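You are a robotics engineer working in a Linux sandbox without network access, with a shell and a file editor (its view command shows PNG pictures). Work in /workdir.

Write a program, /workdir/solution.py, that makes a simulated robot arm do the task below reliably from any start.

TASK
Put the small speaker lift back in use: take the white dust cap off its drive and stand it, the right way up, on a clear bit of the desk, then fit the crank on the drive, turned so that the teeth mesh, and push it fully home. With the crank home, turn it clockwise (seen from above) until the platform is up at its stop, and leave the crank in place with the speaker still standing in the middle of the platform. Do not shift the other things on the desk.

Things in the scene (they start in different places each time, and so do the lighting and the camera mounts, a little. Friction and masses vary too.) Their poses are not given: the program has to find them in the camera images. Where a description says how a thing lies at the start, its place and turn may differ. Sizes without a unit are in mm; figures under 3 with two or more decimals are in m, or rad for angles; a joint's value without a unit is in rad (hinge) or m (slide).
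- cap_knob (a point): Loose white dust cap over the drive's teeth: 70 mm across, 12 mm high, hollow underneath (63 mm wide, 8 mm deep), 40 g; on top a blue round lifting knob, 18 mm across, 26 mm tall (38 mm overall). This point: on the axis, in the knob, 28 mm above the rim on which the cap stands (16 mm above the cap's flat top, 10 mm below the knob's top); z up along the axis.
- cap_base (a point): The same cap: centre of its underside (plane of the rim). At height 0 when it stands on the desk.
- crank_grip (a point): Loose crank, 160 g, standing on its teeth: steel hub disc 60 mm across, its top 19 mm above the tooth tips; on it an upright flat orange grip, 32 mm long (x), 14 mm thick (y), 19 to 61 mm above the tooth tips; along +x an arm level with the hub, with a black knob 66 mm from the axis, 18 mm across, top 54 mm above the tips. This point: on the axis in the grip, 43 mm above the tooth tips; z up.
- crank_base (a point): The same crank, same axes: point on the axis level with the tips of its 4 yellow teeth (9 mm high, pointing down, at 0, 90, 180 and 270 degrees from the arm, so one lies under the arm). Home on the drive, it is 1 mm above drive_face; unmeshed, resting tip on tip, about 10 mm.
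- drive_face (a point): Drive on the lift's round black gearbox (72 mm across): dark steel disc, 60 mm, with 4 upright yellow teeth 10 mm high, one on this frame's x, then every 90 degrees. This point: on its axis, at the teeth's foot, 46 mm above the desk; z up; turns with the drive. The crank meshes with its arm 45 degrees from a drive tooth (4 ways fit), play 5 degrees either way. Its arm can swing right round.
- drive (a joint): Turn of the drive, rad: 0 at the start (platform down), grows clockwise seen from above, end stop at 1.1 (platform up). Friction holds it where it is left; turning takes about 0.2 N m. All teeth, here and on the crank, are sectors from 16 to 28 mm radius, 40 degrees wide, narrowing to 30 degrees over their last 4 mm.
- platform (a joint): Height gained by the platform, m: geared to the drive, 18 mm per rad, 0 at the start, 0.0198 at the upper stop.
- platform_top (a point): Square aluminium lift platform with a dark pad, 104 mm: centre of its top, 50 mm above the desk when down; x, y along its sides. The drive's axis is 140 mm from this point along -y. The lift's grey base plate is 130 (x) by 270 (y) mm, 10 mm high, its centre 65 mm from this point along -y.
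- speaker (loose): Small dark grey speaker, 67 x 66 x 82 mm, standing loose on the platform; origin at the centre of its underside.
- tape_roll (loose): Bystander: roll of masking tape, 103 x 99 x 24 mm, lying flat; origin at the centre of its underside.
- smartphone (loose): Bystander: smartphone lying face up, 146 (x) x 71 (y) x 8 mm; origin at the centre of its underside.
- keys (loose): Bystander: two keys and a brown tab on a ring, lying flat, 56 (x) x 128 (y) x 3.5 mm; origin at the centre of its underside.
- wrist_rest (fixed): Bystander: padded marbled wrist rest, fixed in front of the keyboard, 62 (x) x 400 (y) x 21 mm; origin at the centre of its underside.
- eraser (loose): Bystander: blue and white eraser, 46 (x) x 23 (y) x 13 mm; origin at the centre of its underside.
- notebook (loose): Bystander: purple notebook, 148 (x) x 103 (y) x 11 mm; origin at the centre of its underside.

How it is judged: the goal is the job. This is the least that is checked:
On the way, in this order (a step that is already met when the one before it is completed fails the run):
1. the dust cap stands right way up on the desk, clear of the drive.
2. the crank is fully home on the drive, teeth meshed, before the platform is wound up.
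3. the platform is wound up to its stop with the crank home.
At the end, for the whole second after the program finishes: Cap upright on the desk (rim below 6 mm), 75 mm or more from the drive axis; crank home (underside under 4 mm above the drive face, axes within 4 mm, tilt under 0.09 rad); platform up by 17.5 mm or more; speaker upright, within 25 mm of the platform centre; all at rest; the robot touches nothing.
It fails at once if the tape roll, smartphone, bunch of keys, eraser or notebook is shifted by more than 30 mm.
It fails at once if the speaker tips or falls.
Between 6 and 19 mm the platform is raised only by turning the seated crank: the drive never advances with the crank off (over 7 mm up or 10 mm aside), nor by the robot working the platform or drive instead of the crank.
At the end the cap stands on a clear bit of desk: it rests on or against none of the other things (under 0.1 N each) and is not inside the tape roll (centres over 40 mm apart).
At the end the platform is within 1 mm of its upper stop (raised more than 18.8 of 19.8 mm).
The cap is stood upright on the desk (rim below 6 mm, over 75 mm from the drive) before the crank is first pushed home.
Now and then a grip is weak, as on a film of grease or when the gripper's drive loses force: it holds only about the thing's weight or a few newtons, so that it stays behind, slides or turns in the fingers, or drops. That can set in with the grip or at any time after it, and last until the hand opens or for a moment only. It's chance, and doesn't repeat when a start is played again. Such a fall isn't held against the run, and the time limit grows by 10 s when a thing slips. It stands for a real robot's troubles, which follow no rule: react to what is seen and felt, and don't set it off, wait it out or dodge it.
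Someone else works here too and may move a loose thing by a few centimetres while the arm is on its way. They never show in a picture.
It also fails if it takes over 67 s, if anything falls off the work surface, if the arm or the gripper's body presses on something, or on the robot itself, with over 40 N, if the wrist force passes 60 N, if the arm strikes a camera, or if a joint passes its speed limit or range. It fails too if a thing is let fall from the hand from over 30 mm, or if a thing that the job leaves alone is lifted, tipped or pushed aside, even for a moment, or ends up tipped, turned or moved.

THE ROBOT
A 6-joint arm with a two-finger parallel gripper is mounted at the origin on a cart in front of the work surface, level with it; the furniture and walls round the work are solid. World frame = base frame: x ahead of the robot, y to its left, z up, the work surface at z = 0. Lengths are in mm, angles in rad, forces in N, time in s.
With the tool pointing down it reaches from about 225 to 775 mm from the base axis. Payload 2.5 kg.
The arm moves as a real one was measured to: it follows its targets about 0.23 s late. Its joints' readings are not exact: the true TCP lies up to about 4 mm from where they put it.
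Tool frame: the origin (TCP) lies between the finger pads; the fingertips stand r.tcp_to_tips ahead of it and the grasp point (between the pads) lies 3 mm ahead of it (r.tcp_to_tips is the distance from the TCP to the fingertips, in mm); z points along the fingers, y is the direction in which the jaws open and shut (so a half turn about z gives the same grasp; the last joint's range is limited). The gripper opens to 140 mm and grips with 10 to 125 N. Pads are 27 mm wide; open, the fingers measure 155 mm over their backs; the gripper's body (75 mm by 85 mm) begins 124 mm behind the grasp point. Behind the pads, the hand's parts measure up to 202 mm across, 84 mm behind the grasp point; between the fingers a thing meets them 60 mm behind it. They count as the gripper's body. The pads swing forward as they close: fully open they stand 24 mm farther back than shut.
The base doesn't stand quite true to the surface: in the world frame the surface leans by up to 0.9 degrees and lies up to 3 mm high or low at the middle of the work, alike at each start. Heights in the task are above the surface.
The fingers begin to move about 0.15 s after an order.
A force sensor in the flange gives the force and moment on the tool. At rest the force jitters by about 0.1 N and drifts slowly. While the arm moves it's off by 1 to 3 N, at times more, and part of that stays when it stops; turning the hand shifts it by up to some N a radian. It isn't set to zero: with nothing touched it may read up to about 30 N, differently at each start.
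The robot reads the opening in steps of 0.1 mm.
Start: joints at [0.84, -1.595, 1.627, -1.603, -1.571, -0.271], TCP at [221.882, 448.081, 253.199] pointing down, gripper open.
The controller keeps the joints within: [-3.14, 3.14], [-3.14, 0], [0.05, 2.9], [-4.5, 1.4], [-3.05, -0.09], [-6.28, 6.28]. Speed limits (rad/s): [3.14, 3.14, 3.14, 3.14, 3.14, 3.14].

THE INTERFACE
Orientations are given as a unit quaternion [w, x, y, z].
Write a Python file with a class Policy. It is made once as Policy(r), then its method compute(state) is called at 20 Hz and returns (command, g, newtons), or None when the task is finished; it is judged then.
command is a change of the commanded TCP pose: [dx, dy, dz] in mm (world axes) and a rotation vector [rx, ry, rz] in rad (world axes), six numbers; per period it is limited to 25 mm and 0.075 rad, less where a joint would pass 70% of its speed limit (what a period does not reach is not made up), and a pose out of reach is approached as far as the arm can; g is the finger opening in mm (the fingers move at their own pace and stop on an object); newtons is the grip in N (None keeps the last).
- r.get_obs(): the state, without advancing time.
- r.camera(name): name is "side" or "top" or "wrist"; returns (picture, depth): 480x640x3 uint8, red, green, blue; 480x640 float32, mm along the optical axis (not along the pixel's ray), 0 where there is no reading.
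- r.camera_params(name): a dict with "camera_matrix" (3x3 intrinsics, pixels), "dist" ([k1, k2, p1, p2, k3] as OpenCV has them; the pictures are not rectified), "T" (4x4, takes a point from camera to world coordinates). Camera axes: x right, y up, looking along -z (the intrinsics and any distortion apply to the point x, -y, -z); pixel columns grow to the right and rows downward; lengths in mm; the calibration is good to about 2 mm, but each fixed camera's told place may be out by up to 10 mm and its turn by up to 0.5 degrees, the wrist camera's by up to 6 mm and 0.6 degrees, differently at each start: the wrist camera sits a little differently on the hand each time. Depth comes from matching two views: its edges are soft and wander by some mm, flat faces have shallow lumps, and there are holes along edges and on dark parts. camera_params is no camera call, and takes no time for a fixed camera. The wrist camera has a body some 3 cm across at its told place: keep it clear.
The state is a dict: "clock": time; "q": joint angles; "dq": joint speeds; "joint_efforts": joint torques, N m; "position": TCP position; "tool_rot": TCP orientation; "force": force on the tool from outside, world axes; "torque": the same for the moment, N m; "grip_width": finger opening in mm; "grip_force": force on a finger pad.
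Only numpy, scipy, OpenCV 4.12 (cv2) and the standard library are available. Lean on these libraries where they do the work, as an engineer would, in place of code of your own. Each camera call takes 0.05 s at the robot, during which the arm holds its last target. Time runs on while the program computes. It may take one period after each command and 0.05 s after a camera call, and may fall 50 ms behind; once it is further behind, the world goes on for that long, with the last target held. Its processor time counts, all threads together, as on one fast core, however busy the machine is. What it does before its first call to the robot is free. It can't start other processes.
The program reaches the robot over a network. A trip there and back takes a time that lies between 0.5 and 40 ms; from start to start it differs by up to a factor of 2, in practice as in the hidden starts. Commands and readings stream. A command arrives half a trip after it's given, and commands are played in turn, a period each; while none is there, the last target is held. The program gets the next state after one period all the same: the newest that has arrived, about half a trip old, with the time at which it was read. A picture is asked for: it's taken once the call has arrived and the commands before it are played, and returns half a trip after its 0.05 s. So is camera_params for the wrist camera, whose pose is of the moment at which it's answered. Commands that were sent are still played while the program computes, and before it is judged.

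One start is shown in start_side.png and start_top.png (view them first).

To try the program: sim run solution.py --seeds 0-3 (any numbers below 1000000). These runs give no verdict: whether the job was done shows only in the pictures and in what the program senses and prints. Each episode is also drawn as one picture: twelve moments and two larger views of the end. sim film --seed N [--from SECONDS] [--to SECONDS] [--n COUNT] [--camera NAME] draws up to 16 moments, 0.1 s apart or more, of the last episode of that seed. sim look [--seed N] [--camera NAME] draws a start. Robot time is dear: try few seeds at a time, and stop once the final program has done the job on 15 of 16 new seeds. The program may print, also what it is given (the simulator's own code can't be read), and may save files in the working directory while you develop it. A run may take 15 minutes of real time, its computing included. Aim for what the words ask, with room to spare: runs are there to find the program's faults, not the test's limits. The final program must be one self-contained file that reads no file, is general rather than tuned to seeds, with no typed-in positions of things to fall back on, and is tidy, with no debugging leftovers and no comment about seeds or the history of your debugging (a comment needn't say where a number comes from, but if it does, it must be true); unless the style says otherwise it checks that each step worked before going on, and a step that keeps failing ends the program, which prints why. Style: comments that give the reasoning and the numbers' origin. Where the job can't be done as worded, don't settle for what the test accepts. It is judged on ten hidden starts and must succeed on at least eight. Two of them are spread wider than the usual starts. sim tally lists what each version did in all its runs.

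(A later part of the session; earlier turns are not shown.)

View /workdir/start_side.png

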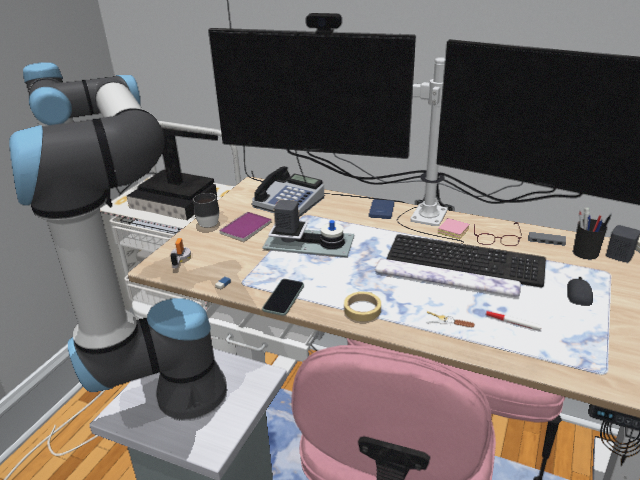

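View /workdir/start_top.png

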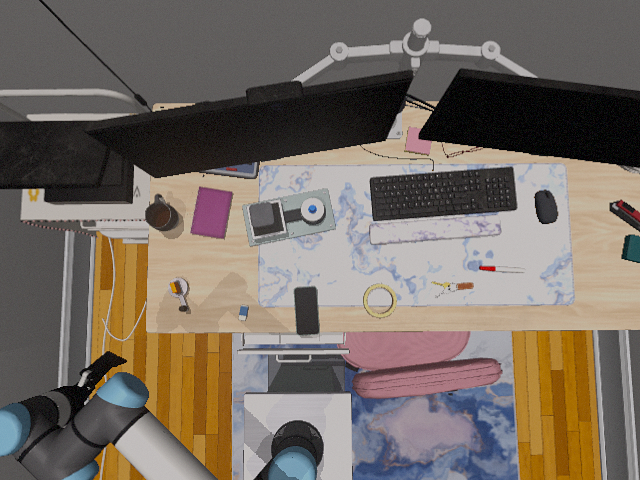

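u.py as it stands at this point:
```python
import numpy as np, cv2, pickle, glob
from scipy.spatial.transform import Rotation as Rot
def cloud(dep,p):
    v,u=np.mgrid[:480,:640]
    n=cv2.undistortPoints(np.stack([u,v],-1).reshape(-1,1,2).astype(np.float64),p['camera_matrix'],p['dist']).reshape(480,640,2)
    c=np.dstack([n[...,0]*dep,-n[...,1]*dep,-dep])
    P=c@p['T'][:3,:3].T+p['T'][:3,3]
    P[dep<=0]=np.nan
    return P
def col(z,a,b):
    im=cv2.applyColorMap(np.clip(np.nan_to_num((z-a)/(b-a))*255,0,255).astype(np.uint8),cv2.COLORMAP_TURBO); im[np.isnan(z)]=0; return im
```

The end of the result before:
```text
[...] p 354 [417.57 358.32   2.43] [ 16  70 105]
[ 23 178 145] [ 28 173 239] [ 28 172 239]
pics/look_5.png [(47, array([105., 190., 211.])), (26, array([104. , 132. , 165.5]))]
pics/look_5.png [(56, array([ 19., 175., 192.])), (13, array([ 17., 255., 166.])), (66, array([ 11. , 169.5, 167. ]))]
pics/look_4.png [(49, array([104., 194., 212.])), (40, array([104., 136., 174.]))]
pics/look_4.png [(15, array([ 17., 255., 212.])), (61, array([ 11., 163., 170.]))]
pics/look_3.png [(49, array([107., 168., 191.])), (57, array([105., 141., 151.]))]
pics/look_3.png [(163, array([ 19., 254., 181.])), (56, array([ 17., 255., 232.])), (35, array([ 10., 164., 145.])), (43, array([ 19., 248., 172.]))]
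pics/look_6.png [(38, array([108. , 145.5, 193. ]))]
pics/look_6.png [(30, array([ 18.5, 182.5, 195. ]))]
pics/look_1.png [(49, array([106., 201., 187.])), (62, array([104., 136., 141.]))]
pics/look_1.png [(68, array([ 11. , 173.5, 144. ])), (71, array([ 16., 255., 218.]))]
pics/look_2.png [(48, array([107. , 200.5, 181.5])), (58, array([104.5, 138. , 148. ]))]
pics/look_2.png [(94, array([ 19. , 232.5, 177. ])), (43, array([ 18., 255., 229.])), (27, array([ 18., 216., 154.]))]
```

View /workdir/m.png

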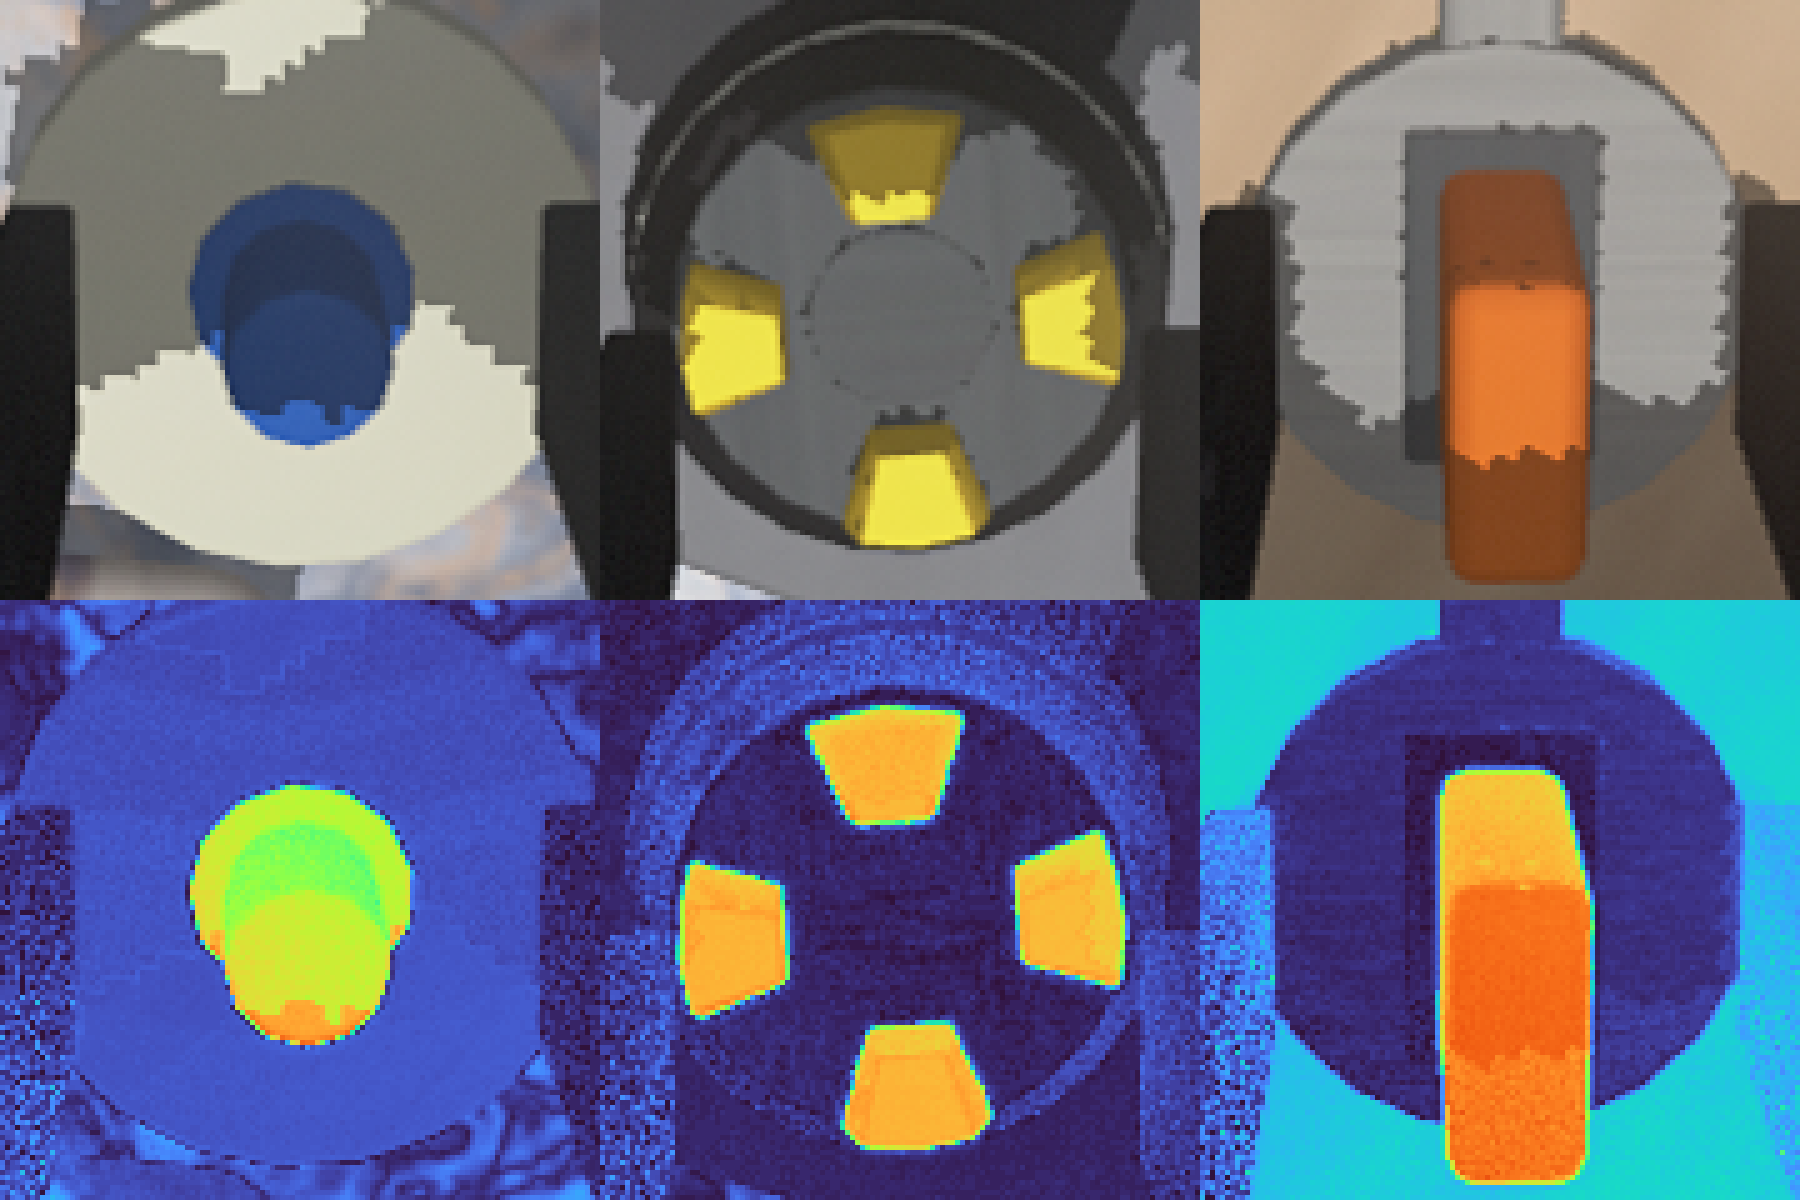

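```bash
cd /workdir; cat > solution.py <<'E'
"""Put the speaker lift back in use: park the dust cap, seat the crank, wind the platform up.

The top camera gives a rough layout; whatever is touched is measured with the wrist camera,
which is first calibrated against the last joint's axis. Heights and tilts come from depth,
places and headings from colour outlines (depth edges wander, colour edges don't).

Poses are 4x4 matrices, in mm, in the desk frame: the base frame levelled to the measured
surface. The job is written as generators that yield one command per period.
"""
from collections import deque, namedtuple

import cv2
import numpy as np
from scipy import ndimage
from scipy.optimize import least_squares
from scipy.spatial.transform import Rotation

DT = 0.05
UP = np.array([0.0, 0.0, 1.0])
FLIP = np.diag([1.0, -1.0, -1.0, 1.0])  # upright thing -> tool pointing down at it; same x

# The wrist camera sticks out 95 mm along the tool's x and the monitors stand just behind the
# work, so the tool's x (its "heading") is always kept in the half turn that faces the robot.
HEADING_AHEAD = np.pi
TRAVEL_Z = 190.0  # TCP height at which the fingertips (22 lower) clear the raised speaker (152)
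OPENING = 56.0    # 19 mm or more beside knob or grip, yet the knuckles stay clear of the speaker
CARRY_FLOOR = 33.0  # things are carried low, so that a drop is harmless: just over the tape (24)

# Speed (mm/s) and acceleration (mm/s^2). With TURN_RATE (rad/s), the fastest keeps the last
# joint below the 70% of its limit at which commands are cut short.
FAST, CARRY, NEAR = (350.0, 900.0), (200.0, 450.0), (110.0, 500.0)
TURN_RATE = 1.25

DRIVE_TRAVEL = 1.1           # rad
PLATFORM_GAIN = 18.0         # mm per rad
TOOTH_PLAY = np.radians(5)
ATTEMPTS = 4


class Failure(Exception):
    """A step can't be completed."""


class Slipped(Exception):
    """The held thing has left the fingers."""


# ---------------------------------------------------------------- geometry

def pose(xyz=(0, 0, 0), heading=0.0, axis=UP):
    """Pose turned by `heading` about z, then tipped the shortest way to bring z onto `axis`."""
    tip = np.cross(UP, axis)
    tip = tip / np.sinc(np.arccos(np.clip(axis[2], -1, 1)) / np.pi)
    T = np.eye(4)
    T[:3, :3] = (Rotation.from_rotvec(tip) * Rotation.from_rotvec(UP * heading)).as_matrix()
    T[:3, 3] = xyz
    return T


def apply(T, points):
    return points @ T[:3, :3].T + T[:3, 3]


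def shifted(T, offset):
    return pose(offset) @ T


def heading_of(T):
    return np.arctan2(T[1, 0], T[0, 0]) % (2 * np.pi)


def tilt_of(T):
    return np.arccos(min(1.0, abs(T[2, 2])))


def rotvec_between(A, B):
    return Rotation.from_matrix(B[:3, :3] @ A[:3, :3].T).as_rotvec()


def gap(A, B):
    """Horizontal distance between two poses."""
    return np.linalg.norm(A[:2, 3] - B[:2, 3])


def wrap(angle, period):
    return (angle + period / 2) % period - period / 2


def tool_down(xy, z, heading):
    return pose((xy[0], xy[1], z), heading) @ FLIP


def blend(A, B, share):
    """Pose part way from A to B. The heading never passes through 0, towards the monitors."""
    turn = heading_of(B) - heading_of(A)
    rest = rotvec_between(pose(heading=turn) @ A, B)
    T = pose(heading=share * turn) @ A
    T[:3, :3] = Rotation.from_rotvec(share * rest).as_matrix() @ T[:3, :3]
    T[:3, 3] = A[:3, 3] + share * (B[:3, 3] - A[:3, 3])
    return T


def fit_plane(points):
    centre = points.mean(0)
    normal = np.linalg.eigh(np.cov(points.T))[1][:, 0]
    return centre, normal * np.sign(normal[2])


def thinned(points, count):
    return points[::max(1, len(points) // count)]


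# ---------------------------------------------------------------- the parts

def prism(outline, *heights):
    return np.array([(x, y, z) for z in heights for x, y in outline])


def circle(radius):
    angles = np.linspace(0, 2 * np.pi, 24, endpoint=False)
    return radius * np.c_[np.cos(angles), np.sin(angles)]


def tooth(degrees):
    def sector(half):
        corners = [(16, -half), (16, half), (28, -half), (28, 0), (28, half)]
        return [(r * np.cos(np.radians(degrees + a)), r * np.sin(np.radians(degrees + a)))
                for r, a in corners]
    return np.vstack([prism(sector(20), 0, 6), prism(sector(15), 10)])


# A part is a coloured feature standing on a flat disc; its origin is the task's cap_base,
# crank_base or drive_face.
#   hue: OpenCV hue range of the feature        solids: its convex pieces, as corner points
#   disc_z, top_z: height of disc and feature   ring: radii between which the disc is seen
#   symmetry: turn after which it looks the same (0: round)
#   grasp_z: TCP height, putting the fingertips about 8 mm above the foot of the feature (the
#            camera's height on the hand is only known to 6 mm)
#   width, newtons: what is gripped, and how hard      sweep: radius it needs when carried
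# Sizes are the task's, but for the low collars at the foot of knob and grip, read off pictures.
Part = namedtuple("Part", "name hue solids disc_z top_z ring symmetry grasp_z width newtons sweep")
CAP = Part("cap", (98, 122), [prism(circle(9), 14, 38), prism(circle(12.5), 12, 14)],
           12, 38, (15, 32), 0, 43, 18, 40, 72)
CRANK = Part("crank", (4, 18), [prism([(x, y) for x in (-16, 16) for y in (-7, 7)], 22, 61)],
             19, 61, (10, 28), np.pi, 52, 14, 80, 83)
DRIVE = Part("drive", (20, 38), [tooth(a) for a in (0, 90, 180, 270)],
             0, 10, (0, 27), np.pi / 2, None, None, None, None)

# Directions tried for a part's axis: up to about 45 degrees from upright, 3 degrees apart.
_lean = np.mgrid[-0.7:0.71:0.05, -0.7:0.71:0.05].reshape(2, -1).T
_lean = _lean[np.linalg.norm(_lean, axis=1) < 0.71]
AXES = np.c_[_lean, np.sqrt(1 - (_lean ** 2).sum(1))]


# ---------------------------------------------------------------- seeing

class Lens:
    def __init__(self, params):
        self.matrix, self.dist = params["camera_matrix"], params["dist"]
        pixels = np.mgrid[:480, :640][::-1].reshape(2, -1).T.astype(np.float32)
        flat = cv2.undistortPoints(pixels[:, None], self.matrix, self.dist).reshape(480, 640, 2)
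        self.rays = np.dstack([flat[..., 0], -flat[..., 1], -np.ones((480, 640), np.float32)])


class View:
    """One picture, with the place of every pixel (NaN where there is no depth)."""

    def __init__(self, lens, picture, depth, camera, tool=None):
        self.lens, self.tool = lens, tool
        self.hsv = cv2.cvtColor(picture, cv2.COLOR_RGB2HSV)
        self.local = lens.rays * np.where(depth > 0, depth, np.float32("nan"))[..., None]
        self.place(camera)

    def place(self, camera):
        self.camera = camera
        self.points = cv2.transform(self.local, camera[:3])

    def coloured(self, hue, saturation):
        return cv2.inRange(self.hsv, (hue[0], int(saturation), 45), (hue[1], 255, 255)) > 0

    def on_image_plane(self, points):
        """Undistorted pixel coordinates (about the principal point) of 3D points."""
        local = (points - self.camera[:3, 3]) @ self.camera[:3, :3]
        return local[:, :2] / -local[:, 2:] * self.lens.matrix[0, 0]


def desk_plane(view, step, tolerance):
    """A point on the desk and its normal.

    The slope comes from height differences between nearby pixels, so that the 2 mm step at
    the edge of the desk mat, like every thing on the desk, only makes outliers.
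    """
    P = cv2.blur(np.nan_to_num(view.points, nan=1e5), (5, 5))[::6, ::6].astype(float)
    P[~((np.abs(P[..., 2]) < 25) & (P[..., 0] > 250))] = np.nan
    d = np.vstack([(P[step:] - P[:-step]).reshape(-1, 3),
                   (P[:, step:] - P[:, :-step]).reshape(-1, 3)])
    d = d[np.isfinite(d[:, 0])]
    if len(d) < 300:
        raise Failure("the desk is not in view")
    slope = np.zeros(2)
    for limit in tolerance * np.array([5, 3, 2, 1, 1, 1]):
        fits = np.abs(d[:, :2] @ slope - d[:, 2]) < limit
        slope = np.linalg.lstsq(d[fits, :2], d[fits, 2], rcond=None)[0]
    P = P[np.isfinite(P[..., 0])]
    middle = P[:, :2].mean(0)
    level = np.median(P[:, 2] - (P[:, :2] - middle) @ slope)
    normal = np.r_[-slope, 1.0]
    return np.r_[middle, level], normal / np.linalg.norm(normal)


def rough_place(view, part, heights):
    """Where the top camera sees the part's coloured feature, or None.

    Colour alone won't do (the eraser is blue, the floor and the coffee are orange), so the
    blob must be at the feature's height, and nothing close round it may be much taller.
    """
    z = view.points[..., 2]
    mask = view.coloured(part.hue, 105) & (z > heights[0]) & (z < heights[1])
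    labels, count = ndimage.label(mask)
    best, best_score = None, 0.0
    for label, box in enumerate(ndimage.find_objects(labels), 1):
        blob = labels[box] == label
        if not 6 <= blob.sum() <= 200:  # 3 mm pixels: some 50 to 100 are expected
            continue
        around = tuple(slice(max(0, s.start - 7), s.stop + 7) for s in box)
        place = np.median(view.points[box][blob], axis=0)
        in_reach = place[0] > 250 and np.hypot(*place[:2]) < 800
        vivid = np.percentile(view.hsv[box][blob, 1:].astype(float).prod(1), 80)
        score = vivid * min(blob.sum(), 35)
        if in_reach and np.nanpercentile(z[around], 98) < heights[1] and score > best_score:
            best, best_score = place, score
    return best


def locate(view, part, near, radius, upright=False):
    """Pose of the part if the wrist camera sees it within `radius` of `near`, else None."""
    P = view.points
    # From 15 mm up: above the eraser, the keys and the wood, which share the parts' hues.
    seed = view.coloured(part.hue, 95) & (P[..., 2] > 15)
    seed &= np.hypot(P[..., 0] - near[0], P[..., 1] - near[1]) < radius
    if upright:
        seed &= np.abs(P[..., 2] - near[2]) < 20
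    seed = cv2.erode(seed.astype(np.uint8), np.ones((3, 3)))
    # Closing joins the four teeth, or a feature cut by depth holes, into one blob.
    joined = cv2.dilate(seed, np.ones((45, 45) if part is DRIVE else (7, 7)))
    count, labels, stats, _ = cv2.connectedComponentsWithStats(joined)
    for label in 1 + np.argsort(-stats[1:, cv2.CC_STAT_AREA])[:3]:
        blob = (labels == label) & (seed > 0)
        if blob.sum() < 80:
            break
        guess = pose_from_depth(view, part, blob, upright)
        found = None if guess is None else fit_outline(view, part, blob, guess)
        if found is not None:
            return found
    return None


def pose_from_depth(view, part, blob, upright):
    """Axis and height from the disc under the coloured feature; place and heading roughly."""
    feature = thinned(view.points[blob].astype(float), 500)
    middle = feature.mean(0)
    rise = part.top_z - part.disc_z
    rest = view.points[::2, ::2][~view.coloured(part.hue, 95)[::2, ::2]].astype(float)
    rest = rest[np.linalg.norm(rest - middle, axis=1) < np.hypot(rise, part.ring[1]) + 3]
    if len(rest) < 100:
        return None

    # The axis is the direction that puts most points at the disc's depth below the feature's top.
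    axes = UP[None] if upright else AXES
    disc = np.percentile(feature @ axes.T, 85, axis=0) - rise
    votes = (np.abs(thinned(rest, 700) @ axes.T - disc) < 2).sum(0)
    axis, level = axes[votes.argmax()], disc[votes.argmax()]
    for limit in (3.0, 2.0, 1.2):
        top = feature[feature @ axis > np.percentile(feature @ axis, 85) - 2.5]
        centre = top.mean(0)
        out = np.linalg.norm(np.cross(rest - centre, axis), axis=1)
        flat = rest[(np.abs(rest @ axis - level) < limit)
                    & (out > part.ring[0]) & (out < part.ring[1])]
        if len(flat) < 60:
            return None
        if not upright:
            axis = fit_plane(flat)[1]
        level = np.median(flat @ axis)
    if abs(np.median(top @ axis) - level - rise) > 4:
        return None

    origin = centre + axis * (level - part.disc_z - centre @ axis)
    heading = 0.0
    if part.symmetry:
        # The grip's top is a 2-fold figure and the teeth a 4-fold one: that harmonic of the
        # points' bearings gives the heading.
        order = round(2 * np.pi / part.symmetry)
        local = apply(np.linalg.inv(pose(origin, 0, axis)), top)
        heading = np.angle(((local[:, 0] + 1j * local[:, 1]) ** order).sum()) / order
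    return pose(origin, heading, axis)


def fit_outline(view, part, blob, guess):
    """Slide and turn the model in its own plane until its outline lies on the coloured one."""
    # Saturation hardly changes in shadow; the level is set by the blob, as glare lowers it.
    mask = view.coloured(part.hue, 0.68 * np.median(view.hsv[blob, 1])).astype(np.uint8)
    mask = cv2.morphologyEx(mask, cv2.MORPH_OPEN, np.ones((3, 3)))
    labels = cv2.connectedComponents(mask)[1]
    mask = np.isin(labels, np.unique(labels[blob & (mask > 0)])).astype(np.uint8)
    contours = cv2.findContours(mask, cv2.RETR_EXTERNAL, cv2.CHAIN_APPROX_NONE)[0]
    if not contours:
        return None
    u, v = thinned(np.vstack(contours)[:, 0], 150).T
    edge = view.lens.rays[v, u, :2] * view.lens.matrix[0, 0]

    def moved(x):
        return guess @ pose((x[0], x[1], 0), x[2] / 20 if part.symmetry else 0)

    def misfit(x):
        T, distances = moved(x), []
        for solid in part.solids:
            corners = view.on_image_plane(apply(T, solid))
            hull = corners[cv2.convexHull(corners.astype(np.float32), returnPoints=False)[:, 0]]
            side = np.roll(hull, -1, axis=0) - hull
            outward = np.c_[side[:, 1], -side[:, 0]] / np.linalg.norm(side, axis=1)[:, None]
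            distances.append((edge @ outward.T - (hull * outward).sum(1)).max(1))
        return np.min(distances, axis=0) + 0.5  # contour pixels lie half a pixel inside the edge

    fit = least_squares(misfit, np.zeros(3), loss="soft_l1", f_scale=0.7, xtol=1e-3, ftol=1e-3,
                        max_nfev=15)
    return moved(fit.x) if np.median(np.abs(fit.fun)) < 1.5 else None


def platform_height(view, drive):
    """Height over the drive's face of the platform's near edge (88 mm from the axis)."""
    P = view.points - drive[:3, 3].astype(np.float32)
    out = np.hypot(P[..., 0], P[..., 1])
    z = P[(out > 92) & (out < 104) & (P[..., 2] > -2) & (P[..., 2] < 32), 2]
    if len(z) < 150:
        raise Failure("the platform is not in view")
    return float(np.median(z))


# ---------------------------------------------------------------- the desk map

class DeskMap:
    """Heights (top camera) and bare desk (wrist camera) on a grid round the robot's reach."""
    CELL = 5.0
    CORNER = np.array([150.0, -750.0])
    SHAPE = (150, 300)

    def __init__(self, top_points):
        self.xy = self.CORNER + self.CELL * (np.indices(self.SHAPE).transpose(1, 2, 0) + 0.5)
        z = top_points[..., 2]
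        self.height = np.nan_to_num(self.rasterise(top_points[(z > -15) & (z < 200)]), nan=-99)
        self.height = ndimage.grey_closing(self.height, size=3)  # fill depth holes
        self.to_edge = self.distance(~ndimage.binary_fill_holes(self.height > -15))
        overhead = top_points[(z > 200) & (top_points[..., 0] > 550)]
        self.to_monitor = self.distance(np.isfinite(self.rasterise(overhead)))
        self.bare = np.zeros(self.SHAPE, bool)
        self.level = np.zeros(self.SHAPE)

    def index(self, xy):
        cell = np.clip((xy - self.CORNER) // self.CELL, 0, np.array(self.SHAPE) - 1).astype(int)
        return cell[..., 0], cell[..., 1]

    def rasterise(self, points, least=1):
        """Mean height in each cell."""
        flat = np.ravel_multi_index(self.index(points[:, :2]), self.SHAPE)
        count = np.bincount(flat, minlength=np.prod(self.SHAPE))
        total = np.bincount(flat, points[:, 2], minlength=len(count))
        return np.where(count >= least, total / np.maximum(count, 1), np.nan).reshape(self.SHAPE)

    def distance(self, mask):
        return ndimage.distance_transform_edt(~mask) * self.CELL

    def away_from(self, xy):
        return np.linalg.norm(self.xy - xy, axis=2)

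    def add_view(self, view):
        """Bare desk is low and smooth: the keys (3.5 mm) and the mat's edge (2 mm) show as steps."""
        z = self.rasterise(view.points[view.points[..., 2] < view.tool[2, 3] - 30], least=4)
        seen = np.isfinite(z)
        step = (ndimage.maximum_filter(np.where(seen, z, -1e3), 3)
                - ndimage.minimum_filter(np.where(seen, z, 1e3), 3))
        self.bare[seen] = ((np.abs(z) < 4.5) & (step < 1.4))[seen]
        self.level[seen] = z[seen]

    def clear_spot(self, start, radius, keep_off):
        """Nearby bare desk (x, y, z) for a thing of this radius, with room for the hand."""
        specks = ndimage.binary_opening(~self.bare, np.ones((2, 2)))  # drop lone noisy cells
        room = self.distance(specks)
        reach = np.linalg.norm(self.xy, axis=2)
        allowed = ((room > radius + 10) & (self.distance(self.height > 65) > 95)
                   & (self.to_monitor > 110) & (self.to_edge > 70) & (reach > 330) & (reach < 720))
        for xy, distance in keep_off:
            allowed &= self.away_from(xy) > distance
        if not allowed.any():
            return None
        # Room counts up to 35 mm to spare, enough for a neighbour being moved a little.
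        score = np.minimum(room, radius + 35) - 0.1 * self.away_from(start)
        best = np.unravel_index(np.where(allowed, score, -np.inf).argmax(), self.SHAPE)
        return np.r_[self.xy[best], np.median(self.level[self.away_from(self.xy[best]) < radius])]

    def route(self, start, goal, sweep, obstacles):
        """Low path (x, y, z) for the underside of a carried thing.

        Of a family of curves, takes the one that is shortest and lowest, stays over the desk
        and keeps off the monitors: it goes round the speaker rather than over it.
        """
        # The top camera blurs small things down, so only what is clearly tall is taken from it.
        height = np.where(self.height > 28, self.height, 0)
        for xy, radius, top in obstacles:
            height = np.where(self.away_from(xy) < radius, np.maximum(height, top), height)
        size = 2 * round(sweep / self.CELL) + 1
        disc = cv2.getStructuringElement(cv2.MORPH_ELLIPSE, (size, size))
        needed = np.maximum(cv2.dilate(height.astype(np.float32), disc) + 10, CARRY_FLOOR)
        cost = (1 + (needed - CARRY_FLOOR) / 20 + np.maximum(0, 55 - self.to_edge) / 3
                + np.maximum(0, 100 - self.to_monitor))

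        chord = goal[:2] - start[:2]
        across = np.array([-chord[1], chord[0]]) / max(np.linalg.norm(chord), 1e-6)
        t = np.linspace(0, 1, 60)
        bows = np.mgrid[-300:301:30, -300:301:30].reshape(2, -1).T
        aside = bows @ np.array([3 * t * (1 - t) ** 2, 3 * t ** 2 * (1 - t)])  # cubic Beziers
        curves = start[:2] + t[:, None] * chord + aside[..., None] * across
        steps = np.linalg.norm(np.diff(curves, axis=1), axis=2)
        best = (steps * cost[self.index(curves[:, 1:])]).sum(1).argmin()

        # Climb early and come down late, on ramps: the lagging arm cuts corners.
        along = np.r_[0, steps[best].cumsum()]
        z = needed[self.index(curves[best])].astype(float)
        z[0], z[-1] = max(z[0], start[2]), max(z[-1], goal[2])
        z = (z - 0.6 * np.maximum(0, np.abs(along[:, None] - along) - 15)).max(1)
        return np.c_[curves[best], z]


# ---------------------------------------------------------------- the robot

class Arm:
    """Motion, force and the wrist camera, in the desk frame."""

    def __init__(self, r):
        self.r = r
        self.frame = np.eye(4)  # desk frame -> base frame
        self.wrenches = deque(maxlen=3)
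        self.update(r.get_obs())
        self.target = self.measured()
        params = r.camera_params("wrist")
        self.lens = Lens(params)
        self.mount = np.linalg.inv(self.target) @ params["T"]  # camera -> tool
        self.opening, self.newtons = OPENING, 20.0
        self.holding = None

    def update(self, state):
        self.state = state
        self.wrenches.append(np.r_[state["force"], state["torque"]])

    def wrench(self):
        return np.mean(self.wrenches, axis=0)

    def measured(self):
        T = pose(self.state["position"])
        T[:3, :3] = Rotation.from_quat(np.roll(self.state["tool_rot"], -1)).as_matrix()
        return np.linalg.inv(self.frame) @ T

    def set_frame(self, frame):
        self.target = np.linalg.inv(frame) @ self.frame @ self.target
        self.frame = frame

    def view(self):
        picture, depth = self.r.camera("wrist")
        self.update(self.r.get_obs())
        tool = self.measured()
        return View(self.lens, picture, depth, tool @ self.mount, tool)

    def step(self, T):
        """One period towards T. An empty hand is noticed here, whatever the motion."""
        if self.holding and self.state["grip_width"] < self.holding.width - 8:
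            raise Slipped
        R = self.frame[:3, :3]
        command = np.r_[R @ (T[:3, 3] - self.target[:3, 3]), R @ rotvec_between(self.target, T)]
        self.target = T
        yield command

    def wait(self, seconds):
        for _ in range(round(seconds / DT)):
            yield from self.step(self.target)

    def settle(self, tolerance=0.3):
        """Wait for the arm, 0.23 s behind, to catch up."""
        for _ in range(20):
            yield from self.step(self.target)
            now = self.measured()
            error = max(np.linalg.norm(now[:3, 3] - self.target[:3, 3]),
                        100 * np.linalg.norm(rotvec_between(now, self.target)))
            if error < tolerance:
                return
        if error > 3:  # the controller cut a command short: go on from where the arm is
            self.target = now

    def follow(self, places, goal, pace):
        """Run the TCP through `places` with a trapezoid speed, turning evenly to goal's attitude."""
        start = self.target
        places = np.vstack([start[:3, 3], places])
        along = np.r_[0, np.linalg.norm(np.diff(places, axis=0), axis=1).cumsum()] + 1e-9
        turn = max(abs(heading_of(goal) - heading_of(start)),
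                   np.linalg.norm(rotvec_between(start, goal)))
        speed, accel = pace
        length = max(along[-1], turn * speed / TURN_RATE, 1e-3)
        speed = min(speed, np.sqrt(length * accel))
        duration = length / speed + speed / accel
        t = np.arange(0.5 * DT, duration + 0.5 * DT, DT)
        shares = np.clip(np.minimum(t, duration - t) * accel, 1e-3, speed).cumsum()
        for share in shares / shares[-1]:
            T = blend(start, goal, share)
            T[:3, 3] = [np.interp(share * along[-1], along, axis) for axis in places.T]
            yield from self.step(T)

    def move(self, goal, pace=NEAR):
        yield from self.follow([goal[:3, 3]], goal, pace)

    def travel(self, goal):
        """Move the empty hand: straight if it is a short way, else up, over everything, down."""
        if gap(self.target, goal) < 45:
            yield from self.move(goal, FAST)
        else:
            z = max(TRAVEL_Z, goal[2, 3])
            corners = [np.r_[self.target[:2, 3], max(z, self.target[2, 3])], np.r_[goal[:2, 3], z]]
            yield from self.follow(corners + [goal[:3, 3]], goal, FAST)
        yield from self.settle()

    def close_on(self, part):
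        """Grip; True if the fingers stop at the part's width (pads give by about 3 mm)."""
        self.opening, self.newtons = 0.0, part.newtons
        yield from self.wait(0.35)
        for _ in range(20):
            before = self.state["grip_width"]
            yield from self.wait(DT)
            if abs(before - self.state["grip_width"]) < 0.15 and before < OPENING - 10:
                break
        if -6 < self.state["grip_width"] - part.width < 3:
            self.holding = part
        return self.holding is not None

    def let_go(self):
        self.holding, self.opening = None, OPENING
        for _ in range(20):
            yield from self.wait(DT)
            if self.state["grip_width"] > OPENING - 12:
                return

    def give_way(self, force, deadband):
        """Sideways step that relieves a force. The arm is some 14 N/mm stiff and answers five
        periods late, so this takes off only about a tenth of the force per period."""
        size = np.linalg.norm(force[:2])
        return 0.008 * force[:2] * max(0.0, 1 - deadband / max(size, 1e-6))

    def press_down(self, expected, beyond, newtons):
        """Lower until the load is felt, expecting it after `expected` mm; True if it was.

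        At 7 mm/s the arm's lag runs it on by under 2 mm, which keeps the force below 30 N.
        """
        rest = self.wrench()
        bottom = self.target[2, 3] - expected - beyond
        while self.target[2, 3] > bottom:
            force = (self.wrench() - rest)[:3]
            if force[2] > newtons:
                ease = self.measured()[2, 3] - self.target[2, 3] - newtons / 14
                yield from self.step(shifted(self.target, UP * max(0.0, ease)))
                yield from self.wait(0.25)
                return True
            yield from self.step(shifted(self.target, np.r_[self.give_way(force, 2.0), -7 * DT]))
        yield from self.wait(0.3)
        return (self.wrench() - rest)[2] > newtons


# ---------------------------------------------------------------- the job

class Policy:
    def __init__(self, r):
        self.r = r
        self.arm = Arm(r)
        self.job = self.run()

    def compute(self, state):
        self.arm.update(state)
        command = next(self.job, None)
        return None if command is None else (command, self.arm.opening, self.arm.newtons)

    def say(self, text):
        print(f"{self.arm.state['clock']:5.1f} s  {text}")

    def run(self):
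        try:
            yield from self.survey()
            yield from self.park_cap()
            yield from self.measure_drive()
            yield from self.crank_up()
            self.say("done")
        except Failure as why:
            self.say(f"stopped: {why}")

    # ---- finding things

    def survey(self):
        """Find cap and crank from above, calibrate over the cap, and map the desk."""
        arm = self.arm
        params = self.r.camera_params("top")
        lens = Lens(params)
        for _ in range(ATTEMPTS):
            top = View(lens, *self.r.camera("top"), params["T"])
            point, normal = desk_plane(top, 12, 3.0)
            point[:2] = 0
            top.place(np.linalg.inv(pose(point - UP * 0, 0, normal)) @ params["T"])
            top.place(shifted(top.camera, -UP * desk_plane(top, 12, 3.0)[0][2]))
            knob = rough_place(top, CAP, (55, 105))
            grip = rough_place(top, CRANK, (22, 72))
            if knob is not None and grip is not None:
                break
        else:
            raise Failure("the top camera doesn't show both the cap and the crank")

        views = []
        for heading in (HEADING_AHEAD - np.pi / 4, HEADING_AHEAD + np.pi / 4):
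            yield from arm.travel(tool_down(knob, TRAVEL_Z - 10, heading))
            views.append(arm.view())
        self.calibrate(views, knob)
        self.cap = locate(views[-1], CAP, knob, 60)
        if self.cap is None:
            raise Failure("the cap is not seen on the drive")

        # The cap, seen by both cameras, takes out most of the top camera's error of place.
        offset = np.r_[self.cap[:2, 3] - knob[:2], 0]
        top.place(shifted(top.camera, offset))
        self.crank = pose(np.r_[(grip + offset)[:2], 0])
        self.drive = shifted(self.cap, -2 * UP)  # 10 mm teeth in an 8 mm hollow
        self.map = DeskMap(top.points)
        # Cap and crank will move; they and the drive are put in by name when a route is planned.
        self.map.height[self.map.away_from(self.cap[:2, 3]) < 55] = 0
        self.map.height[(self.map.away_from(self.crank[:2, 3]) < 85) & (self.map.height < 65)] = 0
        for view in views:
            self.map.add_view(view)

    def calibrate(self, views, knob):
        """Correct the camera's mount from two views that differ by a turn of the last joint.

        An error in the mount turns with the hand while the world doesn't, so the mount's tilt is
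        the one that makes the desk's normals agree, and its offset the one that makes the cap's
        places agree.
        """
        arm = self.arm

        def remount(mount):
            arm.mount = mount
            for view in views:
                view.place(view.tool @ mount)

        def tool_offset(seen):
            first, second = (view.tool[:2, :2] for view in views)
            return np.linalg.solve(first - second, seen[1][:2] - seen[0][:2])

        lean = tool_offset([desk_plane(view, 12, 0.6)[1] for view in views])
        mount = pose(axis=np.r_[-lean, np.sqrt(1 - lean @ lean)]) @ arm.mount
        mount[:3, 3] = arm.mount[:3, 3]
        remount(mount)
        caps = [locate(view, CAP, knob, 60) for view in views]
        if any(cap is None for cap in caps):
            raise Failure("the wrist camera doesn't show the cap")
        offset = tool_offset([apply(cap, UP * 26) for cap in caps])
        if np.linalg.norm(offset) > 12 or np.linalg.norm(lean) > 0.025:  # twice the stated errors
            raise Failure("the wrist camera's calibration is not believable")
        remount(shifted(mount, np.r_[offset, 0]))

        # Level the frame about a point under the cap, so that places near it keep their x and y.
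        point, normal = desk_plane(views[-1], 12, 0.6)
        under = np.r_[knob[:2], 0]
        under[2] = normal @ (point - under) / normal[2]
        frame = pose(under, 0, normal) @ pose(np.r_[-under[:2], 0])
        arm.set_frame(frame)
        for view in views:
            view.tool = np.linalg.inv(frame) @ view.tool
        remount(arm.mount)

    def grasp_pose(self, part, at):
        """Tool pose on the part, with the equivalent heading that suits the arm."""
        if part.symmetry:
            heading = HEADING_AHEAD + wrap(heading_of(at) - HEADING_AHEAD, part.symmetry)
        else:
            heading = HEADING_AHEAD
        return pose(apply(at, UP * part.grasp_z), heading, at[:3, 2]) @ FLIP

    def search(self, part, near):
        """Look for a part from travel height; from several sides, as the fingers hide some desk."""
        arm = self.arm
        for heading in (heading_of(arm.target), HEADING_AHEAD - 1.0, HEADING_AHEAD + 1.0):
            yield from arm.travel(tool_down(near, TRAVEL_Z, heading))
            found = locate(arm.view(), part, near, 220)
            if found is not None:
                return found
        raise Failure(f"the {part.name} is out of sight, or has fallen over")

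    def measure_drive(self):
        """Measure the bare drive from nearly the pose in which the crank will be fitted."""
        arm = self.arm
        for height in (80, 110):
            yield from arm.travel(tool_down(self.drive[:2, 3], self.drive[2, 3] + height,
                                            HEADING_AHEAD + np.pi / 8))
            view = arm.view()
            drive = locate(view, DRIVE, self.drive[:3, 3], 45, upright=True)
            if drive is not None:
                self.drive, self.platform_down = drive, platform_height(view, drive)
                return
        raise Failure("the drive's teeth are not seen")

    # ---- handling

    def reach_for(self, part, at):
        """Bring the open fingers round the part and return its pose.

        It may have been moved meanwhile, so the hand only comes down from a pose where a fresh
        look agrees with it, and looks once more before the fingers are closed.
        """
        arm = self.arm
        for _ in range(ATTEMPTS + 2):
            # Fingertips 12 mm above the part's top.
            standoff = pose(-UP * (part.top_z - part.grasp_z + self.r.tcp_to_tips + 12))
            hover = self.grasp_pose(part, at) @ standoff
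            if abs(heading_of(hover) - heading_of(arm.target)) > np.pi - 0.2 and part.symmetry \
                    and gap(hover, arm.target) < 45:
                hover = hover @ pose(heading=np.pi)  # at the rim of the half turn: don't swing round
            yield from arm.travel(hover)
            seen = locate(arm.view(), part, at[:3, 3], 110)
            if seen is None:
                at = yield from self.search(part, at[:3, 3])
                continue
            at = seen
            grasp = self.grasp_pose(part, at)
            if abs(heading_of(grasp) - heading_of(hover)) > np.pi / 2:
                grasp = grasp @ pose(heading=np.pi)
            if gap(grasp @ standoff, hover) > 12 or np.linalg.norm(rotvec_between(grasp, hover)) > 0.25:
                continue
            if tilt_of(grasp) < 0.06:  # it stands on the level: the rest is noise
                grasp = tool_down(grasp[:2, 3], grasp[2, 3], heading_of(grasp))
            yield from arm.move(grasp)
            yield from arm.settle(0.6)
            seen = locate(arm.view(), part, at[:3, 3], 110)
            if seen is not None and gap(seen, at) < 2.5:
                return seen
            yield from arm.move(grasp @ standoff)
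            at = at if seen is None else seen
        raise Failure(f"the hand can't be lined up with the {part.name}")

    def in_hand(self, part):
        """The held part's pose in the tool frame, or None if it isn't seen there."""
        view = self.arm.view()
        seen = locate(view, part, view.tool[:3, 3], 50)
        if seen is None:
            return None
        hold = np.linalg.inv(view.tool) @ seen
        # The pads fix its y and its heading; it can only slide and pitch between them.
        pitch = np.arctan2(hold[0, 2], -hold[2, 2])
        return pose((hold[0, 3], 0, hold[2, 3]), 0, np.array([-np.sin(pitch), 0, np.cos(pitch)])) @ FLIP

    def is_firm(self, part, hold, slide, pitch):
        """Whether the part is within `slide` mm and `pitch` rad of where it was gripped."""
        return hold is not None and abs(hold[2, 3] - part.grasp_z) < slide and tilt_of(hold) < pitch

    def pick_up(self, part, at):
        """Grip the part and lift it a little; returns its pose in the hand."""
        arm = self.arm
        for _ in range(ATTEMPTS):
            at = yield from self.reach_for(part, at)
            grasp = arm.target
            try:
                if (yield from arm.close_on(part)):
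                    yield from arm.move(shifted(grasp, UP * 14))
                    yield from arm.settle(1.5)
                    hold = self.in_hand(part)
                    if self.is_firm(part, hold, 3.5, 0.07):
                        return hold
                    yield from self.lower_again(part, hold, at[2, 3])
            except Slipped:
                pass
            self.say(f"no firm grip on the {part.name}: gripping again")
            yield from arm.let_go()
        raise Failure(f"the {part.name} keeps slipping")

    def lower_again(self, part, hold, level):
        """Bring a held part down until it is felt to stand at `level`; True if it is felt."""
        arm = self.arm
        if hold is None:
            hold = pose(UP * (part.grasp_z + 12)) @ FLIP
        above = (arm.target @ hold)[2, 3] - level - 3 - part.sweep * np.sin(tilt_of(hold))
        if above > 0:
            yield from arm.move(shifted(arm.target, -UP * above))
            yield from arm.settle(0.8)
        left = (arm.target @ hold)[2, 3] - level
        return (yield from arm.press_down(left, 2.0, 2.5))

    def carry(self, part, hold, goal):
        """Carry the held part by a low route, to end above `goal` (its pose), or at it."""
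        arm = self.arm
        obstacles = [(self.drive[:2, 3], 40, self.drive[2, 3] + DRIVE.top_z)]
        if part is CAP:
            obstacles.append((self.crank[:2, 3], 80, CRANK.top_z))
        else:
            obstacles.append((self.cap[:2, 3], 20, CAP.top_z))
        start = (arm.target @ hold)[:3, 3]
        path = self.map.route(start, goal[:3, 3], part.sweep, obstacles)
        end = shifted(goal, path[-1] - goal[:3, 3]) @ np.linalg.inv(hold)
        first, last = arm.target[:3, 3] - start, end[:3, 3] - path[-1]
        path += np.linspace(first, last, len(path))
        yield from arm.follow(path, end, CARRY)
        yield from arm.settle(0.8)

    def recover(self, part):
        """After a drop: get the fingers out of the way and find the part again."""
        arm = self.arm
        self.say(f"the {part.name} slipped out of the fingers")
        arm.holding = None
        here = arm.measured()
        yield from arm.move(shifted(arm.target, UP * 40), FAST)
        yield from arm.let_go()
        return (yield from self.search(part, here[:3, 3]))

    def set_down(self, part, hold, spot):
        """Carry the held part to a spot on the desk, stand it there and open the fingers."""
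        arm = self.arm
        yield from self.carry(part, hold, pose(spot, heading_of(arm.target)))
        yield from self.lower_again(part, self.in_hand(part), spot[2])
        yield from arm.let_go()

    # ---- the cap

    def find_spot(self, start, radius, keep_off):
        """A clear spot on the desk, looking further round if the views so far show none."""
        arm = self.arm
        for side in (-170, 170, None):
            spot = self.map.clear_spot(start, radius, keep_off)
            if spot is not None:
                return spot
            if side is None or arm.holding:
                raise Failure("no clear bit of desk is seen")
            yield from arm.travel(tool_down(start + (-40, side), TRAVEL_Z + 30, HEADING_AHEAD))
            self.map.add_view(arm.view())

    def park_cap(self):
        arm = self.arm
        for _ in range(ATTEMPTS):
            # Well outside the crank's sweep, both where it stands and on the drive.
            keep_off = [(self.drive[:2, 3], 125), (self.crank[:2, 3], 150)]
            spot = yield from self.find_spot(self.cap[:2, 3], 35, keep_off)
            hold = yield from self.pick_up(CAP, self.cap)
            try:
                yield from self.set_down(CAP, hold, spot)
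                yield from arm.move(shifted(arm.target, UP * 70), FAST)
                yield from arm.settle(1.0)
                self.cap = locate(arm.view(), CAP, spot, 80)
                if self.cap is None:
                    self.cap = yield from self.search(CAP, spot)
            except Slipped:
                self.cap = yield from self.recover(CAP)
            view = arm.view()
            if self.cap_is_parked(view):
                self.say("the cap stands on the desk")
                return
            self.map.add_view(view)
            self.say("the cap is not standing clear: moving it again")
        raise Failure("the cap can't be stood on a clear bit of desk")

    def cap_is_parked(self, view):
        """Upright, at desk level, clear of drive and crank, and with nothing against its rim."""
        P = view.points - self.cap[:3, 3].astype(np.float32)
        out = np.hypot(P[..., 0], P[..., 1])
        ring = P[(out > 39) & (out < 44) & (P[..., 2] < 45), 2]
        return (tilt_of(self.cap) < 0.035 and abs(self.cap[2, 3]) < 4
                and gap(self.cap, self.drive) > 100 and gap(self.cap, self.crank) > 115
                and len(ring) > 100 and np.mean(ring > 3) < 0.03)

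    # ---- the crank

    def crank_up(self):
        """Seat the crank and wind; after every go, let go and judge by a picture what is left."""
        arm = self.arm
        self.crank = yield from self.search(CRANK, self.crank[:3, 3])
        rise = 0.0
        for _ in range(ATTEMPTS + 1):
            at_stop = False
            try:
                if self.crank_is_home():
                    self.crank = yield from self.reach_for(CRANK, self.crank)
                    ready = yield from arm.close_on(CRANK)
                else:
                    ready = yield from self.fit_crank()
                if ready:
                    at_stop = yield from self.wind(DRIVE_TRAVEL - rise / PLATFORM_GAIN)
                yield from arm.let_go()
                where = arm.target[:3, 3]
                yield from arm.move(shifted(arm.target, UP * 55))
                yield from arm.settle()
                self.crank = locate(arm.view(), CRANK, where, 110)
                if self.crank is None:
                    self.crank = yield from self.search(CRANK, where)
            except Slipped:
                self.crank = yield from self.recover(CRANK)
            if self.crank_is_home():
                rise = platform_height(arm.view(), self.drive) - self.platform_down
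                self.say(f"the crank is home, the platform up by {rise:.1f} mm")
                if at_stop and rise > DRIVE_TRAVEL * PLATFORM_GAIN - 1:
                    return
        raise Failure("the platform could not be wound to its stop with the crank home")

    def crank_is_home(self):
        return (gap(self.crank, self.drive) < 3 and tilt_of(self.crank) < 0.05
                and self.crank[2, 3] - self.drive[2, 3] < 2.8)

    def fit_crank(self):
        """Fetch the crank and push it home. If False, it has been put down somewhere instead."""
        arm = self.arm
        hold = yield from self.pick_up(CRANK, self.crank)
        for _ in range(2):
            # Of the four ways that fit, the one that leaves the hand room for the clockwise turn.
            best = HEADING_AHEAD + DRIVE_TRAVEL / 2
            heading = best + wrap(heading_of(self.drive) + np.pi / 4 - best, np.pi / 2)
            # Tips 3 mm above the drive's, 12 mm from home.
            above = pose(self.drive[:3, 3] + UP * (DRIVE.top_z + 3), heading)
            yield from self.carry(CRANK, hold, above)
            hold = self.in_hand(CRANK)
            if not self.is_firm(CRANK, hold, 12, 0.15):
                break
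            yield from arm.move(above @ np.linalg.inv(hold))
            yield from arm.settle()
            felt = yield from arm.press_down(12, 3, 9.0)
            hold = self.in_hand(CRANK)
            if hold is None:
                break
            height = (arm.measured() @ hold)[2, 3] - self.drive[2, 3]
            if height < 2.8:
                self.say(f"the crank is pushed home ({height:.1f} mm over the face, felt: {felt})")
                return True
            self.say(f"the crank stopped {height:.1f} mm over the face: looking at the drive again")
            yield from self.recheck_drive()

        self.say("the crank sits badly in the fingers: putting it down for a new grip")
        keep_off = [(self.drive[:2, 3], 130), (self.cap[:2, 3], 120)]
        spot = yield from self.find_spot(self.drive[:2, 3], 40, keep_off)
        yield from self.set_down(CRANK, pose(UP * (CRANK.grasp_z + 12)) @ FLIP if hold is None else hold, spot)
        return False

    def recheck_drive(self):
        """Lift the crank aside, out of the camera's line, and measure the drive again."""
        arm = self.arm
        yield from arm.move(shifted(arm.target, UP * 22))
        yield from arm.move(shifted(arm.target, (0, -65, 0)))
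        yield from arm.settle()
        drive = locate(arm.view(), DRIVE, self.drive[:3, 3], 40, upright=True)
        if drive is not None:
            self.drive = drive

    def wind(self, remaining):
        """Turn clockwise about the drive's axis; True once the stop is felt.

        Turning takes about 0.2 N m, so three times that is the stop. The last part is slow, as
        the lagging arm runs on against it.
        """
        arm = self.arm
        rest = arm.wrench()
        pivot = self.drive[:3, 3].copy()
        turned, rate = 0.0, 0.0
        while turned < remaining + 2 * TOOTH_PLAY + 0.15:
            load = arm.wrench() - rest
            if load[5] > 0.6:
                now = arm.measured()
                back = heading_of(now) - heading_of(arm.target)
                yield from arm.step(pose(pivot, back) @ pose(-pivot) @ arm.target)
                yield from arm.wait(0.2)
                return True
            rate = min(rate + 0.15, 0.6 if turned < remaining - 0.05 else 0.15)
            turned += rate * DT
            # The sensor's reading drifts by several newtons as the hand turns: hence the deadband.
            give = np.r_[arm.give_way(load, 4 + 4 * turned), 0.008 * load[2]]
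            pivot += give
            yield from arm.step(pose(pivot, -rate * DT) @ pose(give - pivot) @ arm.target)
        return False
E
cat > mkdev.py <<'E'
import sys
src=open('solution.py').read()
src+='''
import pickle, time, os
_L={'states':[], 'pics':[], 'loc':[]}
_locate=locate
def locate(view,part,near,radius,upright=False):
    t=time.process_time(); T=_locate(view,part,near,radius,upright)
    if VERB:
        if T is None: print('   loc',part.name,None)
        else: print('   loc',part.name,T[:3,3].round(2),'h %.1f tilt %.1f'%(np.degrees(heading_of(T)),np.degrees(tilt_of(T))),'tool',(np.linalg.inv(view.tool)@T)[:3,3].round(2),'%.0fms'%(1e3*(time.process_time()-t)))
    _L['loc'].append((len(_L['pics'])-1,part.name,np.array(near),radius,upright,view.camera,view.tool,T))
    return T
class _R:
    def __init__(s,r): s.r=r
    def __getattr__(s,a): return getattr(s.r,a)
    def camera(s,n):
        im,d=s.r.camera(n); _L['pics'].append((n,im,d,s.r.get_obs()['clock'])); return im,d
    def camera_params(s,n):
        p=s.r.camera_params(n); _L[n]=p; return p
_P=Policy
class Policy(_P):
    def __init__(s,r):
        np.set_printoptions(suppress=True); _P.__init__(s,_R(r)); s.id='%d'%(time.time()*1000%1e9); print('log',s.id); s.m0=s.arm.mount; s.saved=False
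    def save(s):
        _L['map']={k:v for k,v in vars(s.map).items()} if hasattr(s,'map') else None
        _L['frame']=s.arm.frame;_L['mount']=s.arm.mount
        pickle.dump(_L,open('d/run_%s.pkl'%s.id,'wb'))
    def compute(s,st):
        g=s.job;names=[]
        while g is not None and hasattr(g,'gi_code'): names.append(g.gi_code.co_name); g=g.gi_yieldfrom
        _L['states'].append((st,s.arm.frame@s.arm.target,names))
        s.hook(st,names)
        try: out=_P.compute(s,st)
        except BaseException: s.save(); raise
        if out is None:
            print('mount',(s.arm.mount[:3,3]-s.m0[:3,3]).round(2),np.degrees(rotvec_between(s.m0,s.arm.mount)).round(2),'desk',np.degrees(s.arm.frame[:2,2]).round(2)); s.save()
        return s.post(out,st,names)
    def hook(s,st,names): pass
    def post(s,out,st,names): return out
VERB=%s
'''.replace('VERB=%s','VERB='+sys.argv[1])
if len(sys.argv)>2: src+=open(sys.argv[2]).read()
open('dev.py','w').write(src)
E
cat > t1.py <<'E'
from u import *
import solution as S, time
np.set_printoptions(suppress=True,precision=2,linewidth=200)
pics,log=pickle.load(open('d/p2.pkl','rb'))
D={p[0]:p for p in pics}
L=S.Lens(D['a'][3])
def V(t):
    _,im,d,p,st=D[t];T=S.pose(st['position']);T[:3,:3]=Rot.from_quat(st['tool_rot'],scalar_first=True).as_matrix();return S.View(L,im,d,p['T'],T)
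for ts,part,up in (('abcdefghijk',S.CAP,0),('hilm',S.DRIVE,1),('nopqr',S.CRANK,0)):
  for t in ts:
    v=V(t);t0=time.process_time();T=S.locate(v,part,(586,-97,49) if up else v.tool[:3,3],100,up);dt=time.process_time()-t0
    print(t,None if T is None else (T[:3,3],np.degrees([S.heading_of(T),S.tilt_of(T)]),(np.linalg.inv(v.tool)@T)[:3,3]),round(dt,3),np.degrees(S.desk_plane(v,12,.6)[1][:2]))
for f in glob.glob('d/probe*'):
    im,d,p=pickle.load(open(f,'rb'))['top'];v=S.View(S.Lens(p),im,d,p['T']);print(S.desk_plane(v,12,3),S.rough_place(v,S.CAP,(55,105)),S.rough_place(v,S.CRANK,(22,72)))
E
OMP_NUM_THREADS=1 python3 t1.py
```

```text
a (array([ 583.19, -100.71,   50.44]), array([0.  , 1.11]), array([-19.58,  32.78, 179.55])) 0.081 [-0.77 -0.15]
b (array([ 583.88, -100.73,   50.43]), array([360.  ,   0.72]), array([-14.46,   4.02, 119.81])) 0.082 [-0.78 -0.15]
c (array([590.73, -99.87,  50.44]), array([360.  ,   0.97]), array([-10.78, -14.78, 119.56])) 0.064 [-1.01 -0.28]
d None 0.06 [-0.87 -0.52]
e (array([590.37, -99.76,  50.33]), array([360.  ,   1.13]), array([-3.5 , -3.41, 43.8 ])) 0.061 [-1.01 -0.27]
f (array([590.44, -99.83,  50.4 ]), array([360.  ,   1.21]), array([-3.47, -3.42, 43.87])) 0.05 [-1.01 -0.25]
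g None 0.053 [-1.01 -0.26]
h None 0.047 [-1.02 -0.25]
i (array([ 560.42, -229.65,   85.15]), array([360. ,   1.2]), array([-3.43, -3.44, 43.93])) 0.054 [-0.96 -0.21]
j None 0.048 [-0.98 -0.21]
k (array([ 560.82, -230.08,    1.09]), array([360.  ,   1.16]), array([-3.89, -3.79, 42.66])) 0.047 [-0.99 -0.23]
h (array([591.04, -99.45,  48.67]), array([35.17,  0.  ]), array([64.4 ,  8.88, 80.4 ])) 0.029 [-1.02 -0.25]
i (array([ 590.69, -100.2 ,   48.58]), array([35.25,  0.  ]), array([-55.72, 118.79,  80.5 ])) 0.04 [-0.96 -0.21]
l (array([590.79, -99.53,  48.84]), array([34.97,  0.  ]), array([-4.04, -3.04, 66.19])) 0.036 [-0.99 -0.25]
m (array([ 585.5 , -101.45,   48.75]), array([34.73,  0.  ]), array([-3.42, -2.94, 66.25])) 0.048 [-0.84 -0.14]
n (array([442.08, 305.92,   1.48]), array([299.2 ,   0.81]), array([-11.29,  -0.98, 168.52])) 0.044 [-0.85 -0.25]
o (array([445.7 , 315.31,   1.4 ]), array([300.4 ,   1.27]), array([ -4.24,  -8.01, 108.61])) 0.054 [-0.85 -0.65]
p (array([445.81, 314.69,   1.26]), array([300.4 ,   1.01]), array([-4.34, -4.44, 50.77])) 0.047 [-0.86 -0.66]
q None 0.052 [-0.83 -0.65]
r None 0.051 [-0.84 -0.66]
(array([ 608.78, -283.13,   -4.3 ]), array([-0.01, -0.01,  1.  ])) [577.05 -86.21  70.44] [436.65 318.88  44.14]
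(array([ 612.57, -301.09,   -0.39]), array([-0.01, -0.  ,  1.  ])) [ 622.28 -132.4    72.01] [ 511.66 -327.97   41.14]
(array([ 597.88, -295.73,    8.87]), array([-0.02, -0.01,  1.  ])) [646.42 -99.88  83.51] [544.71 241.97  58.76]
```

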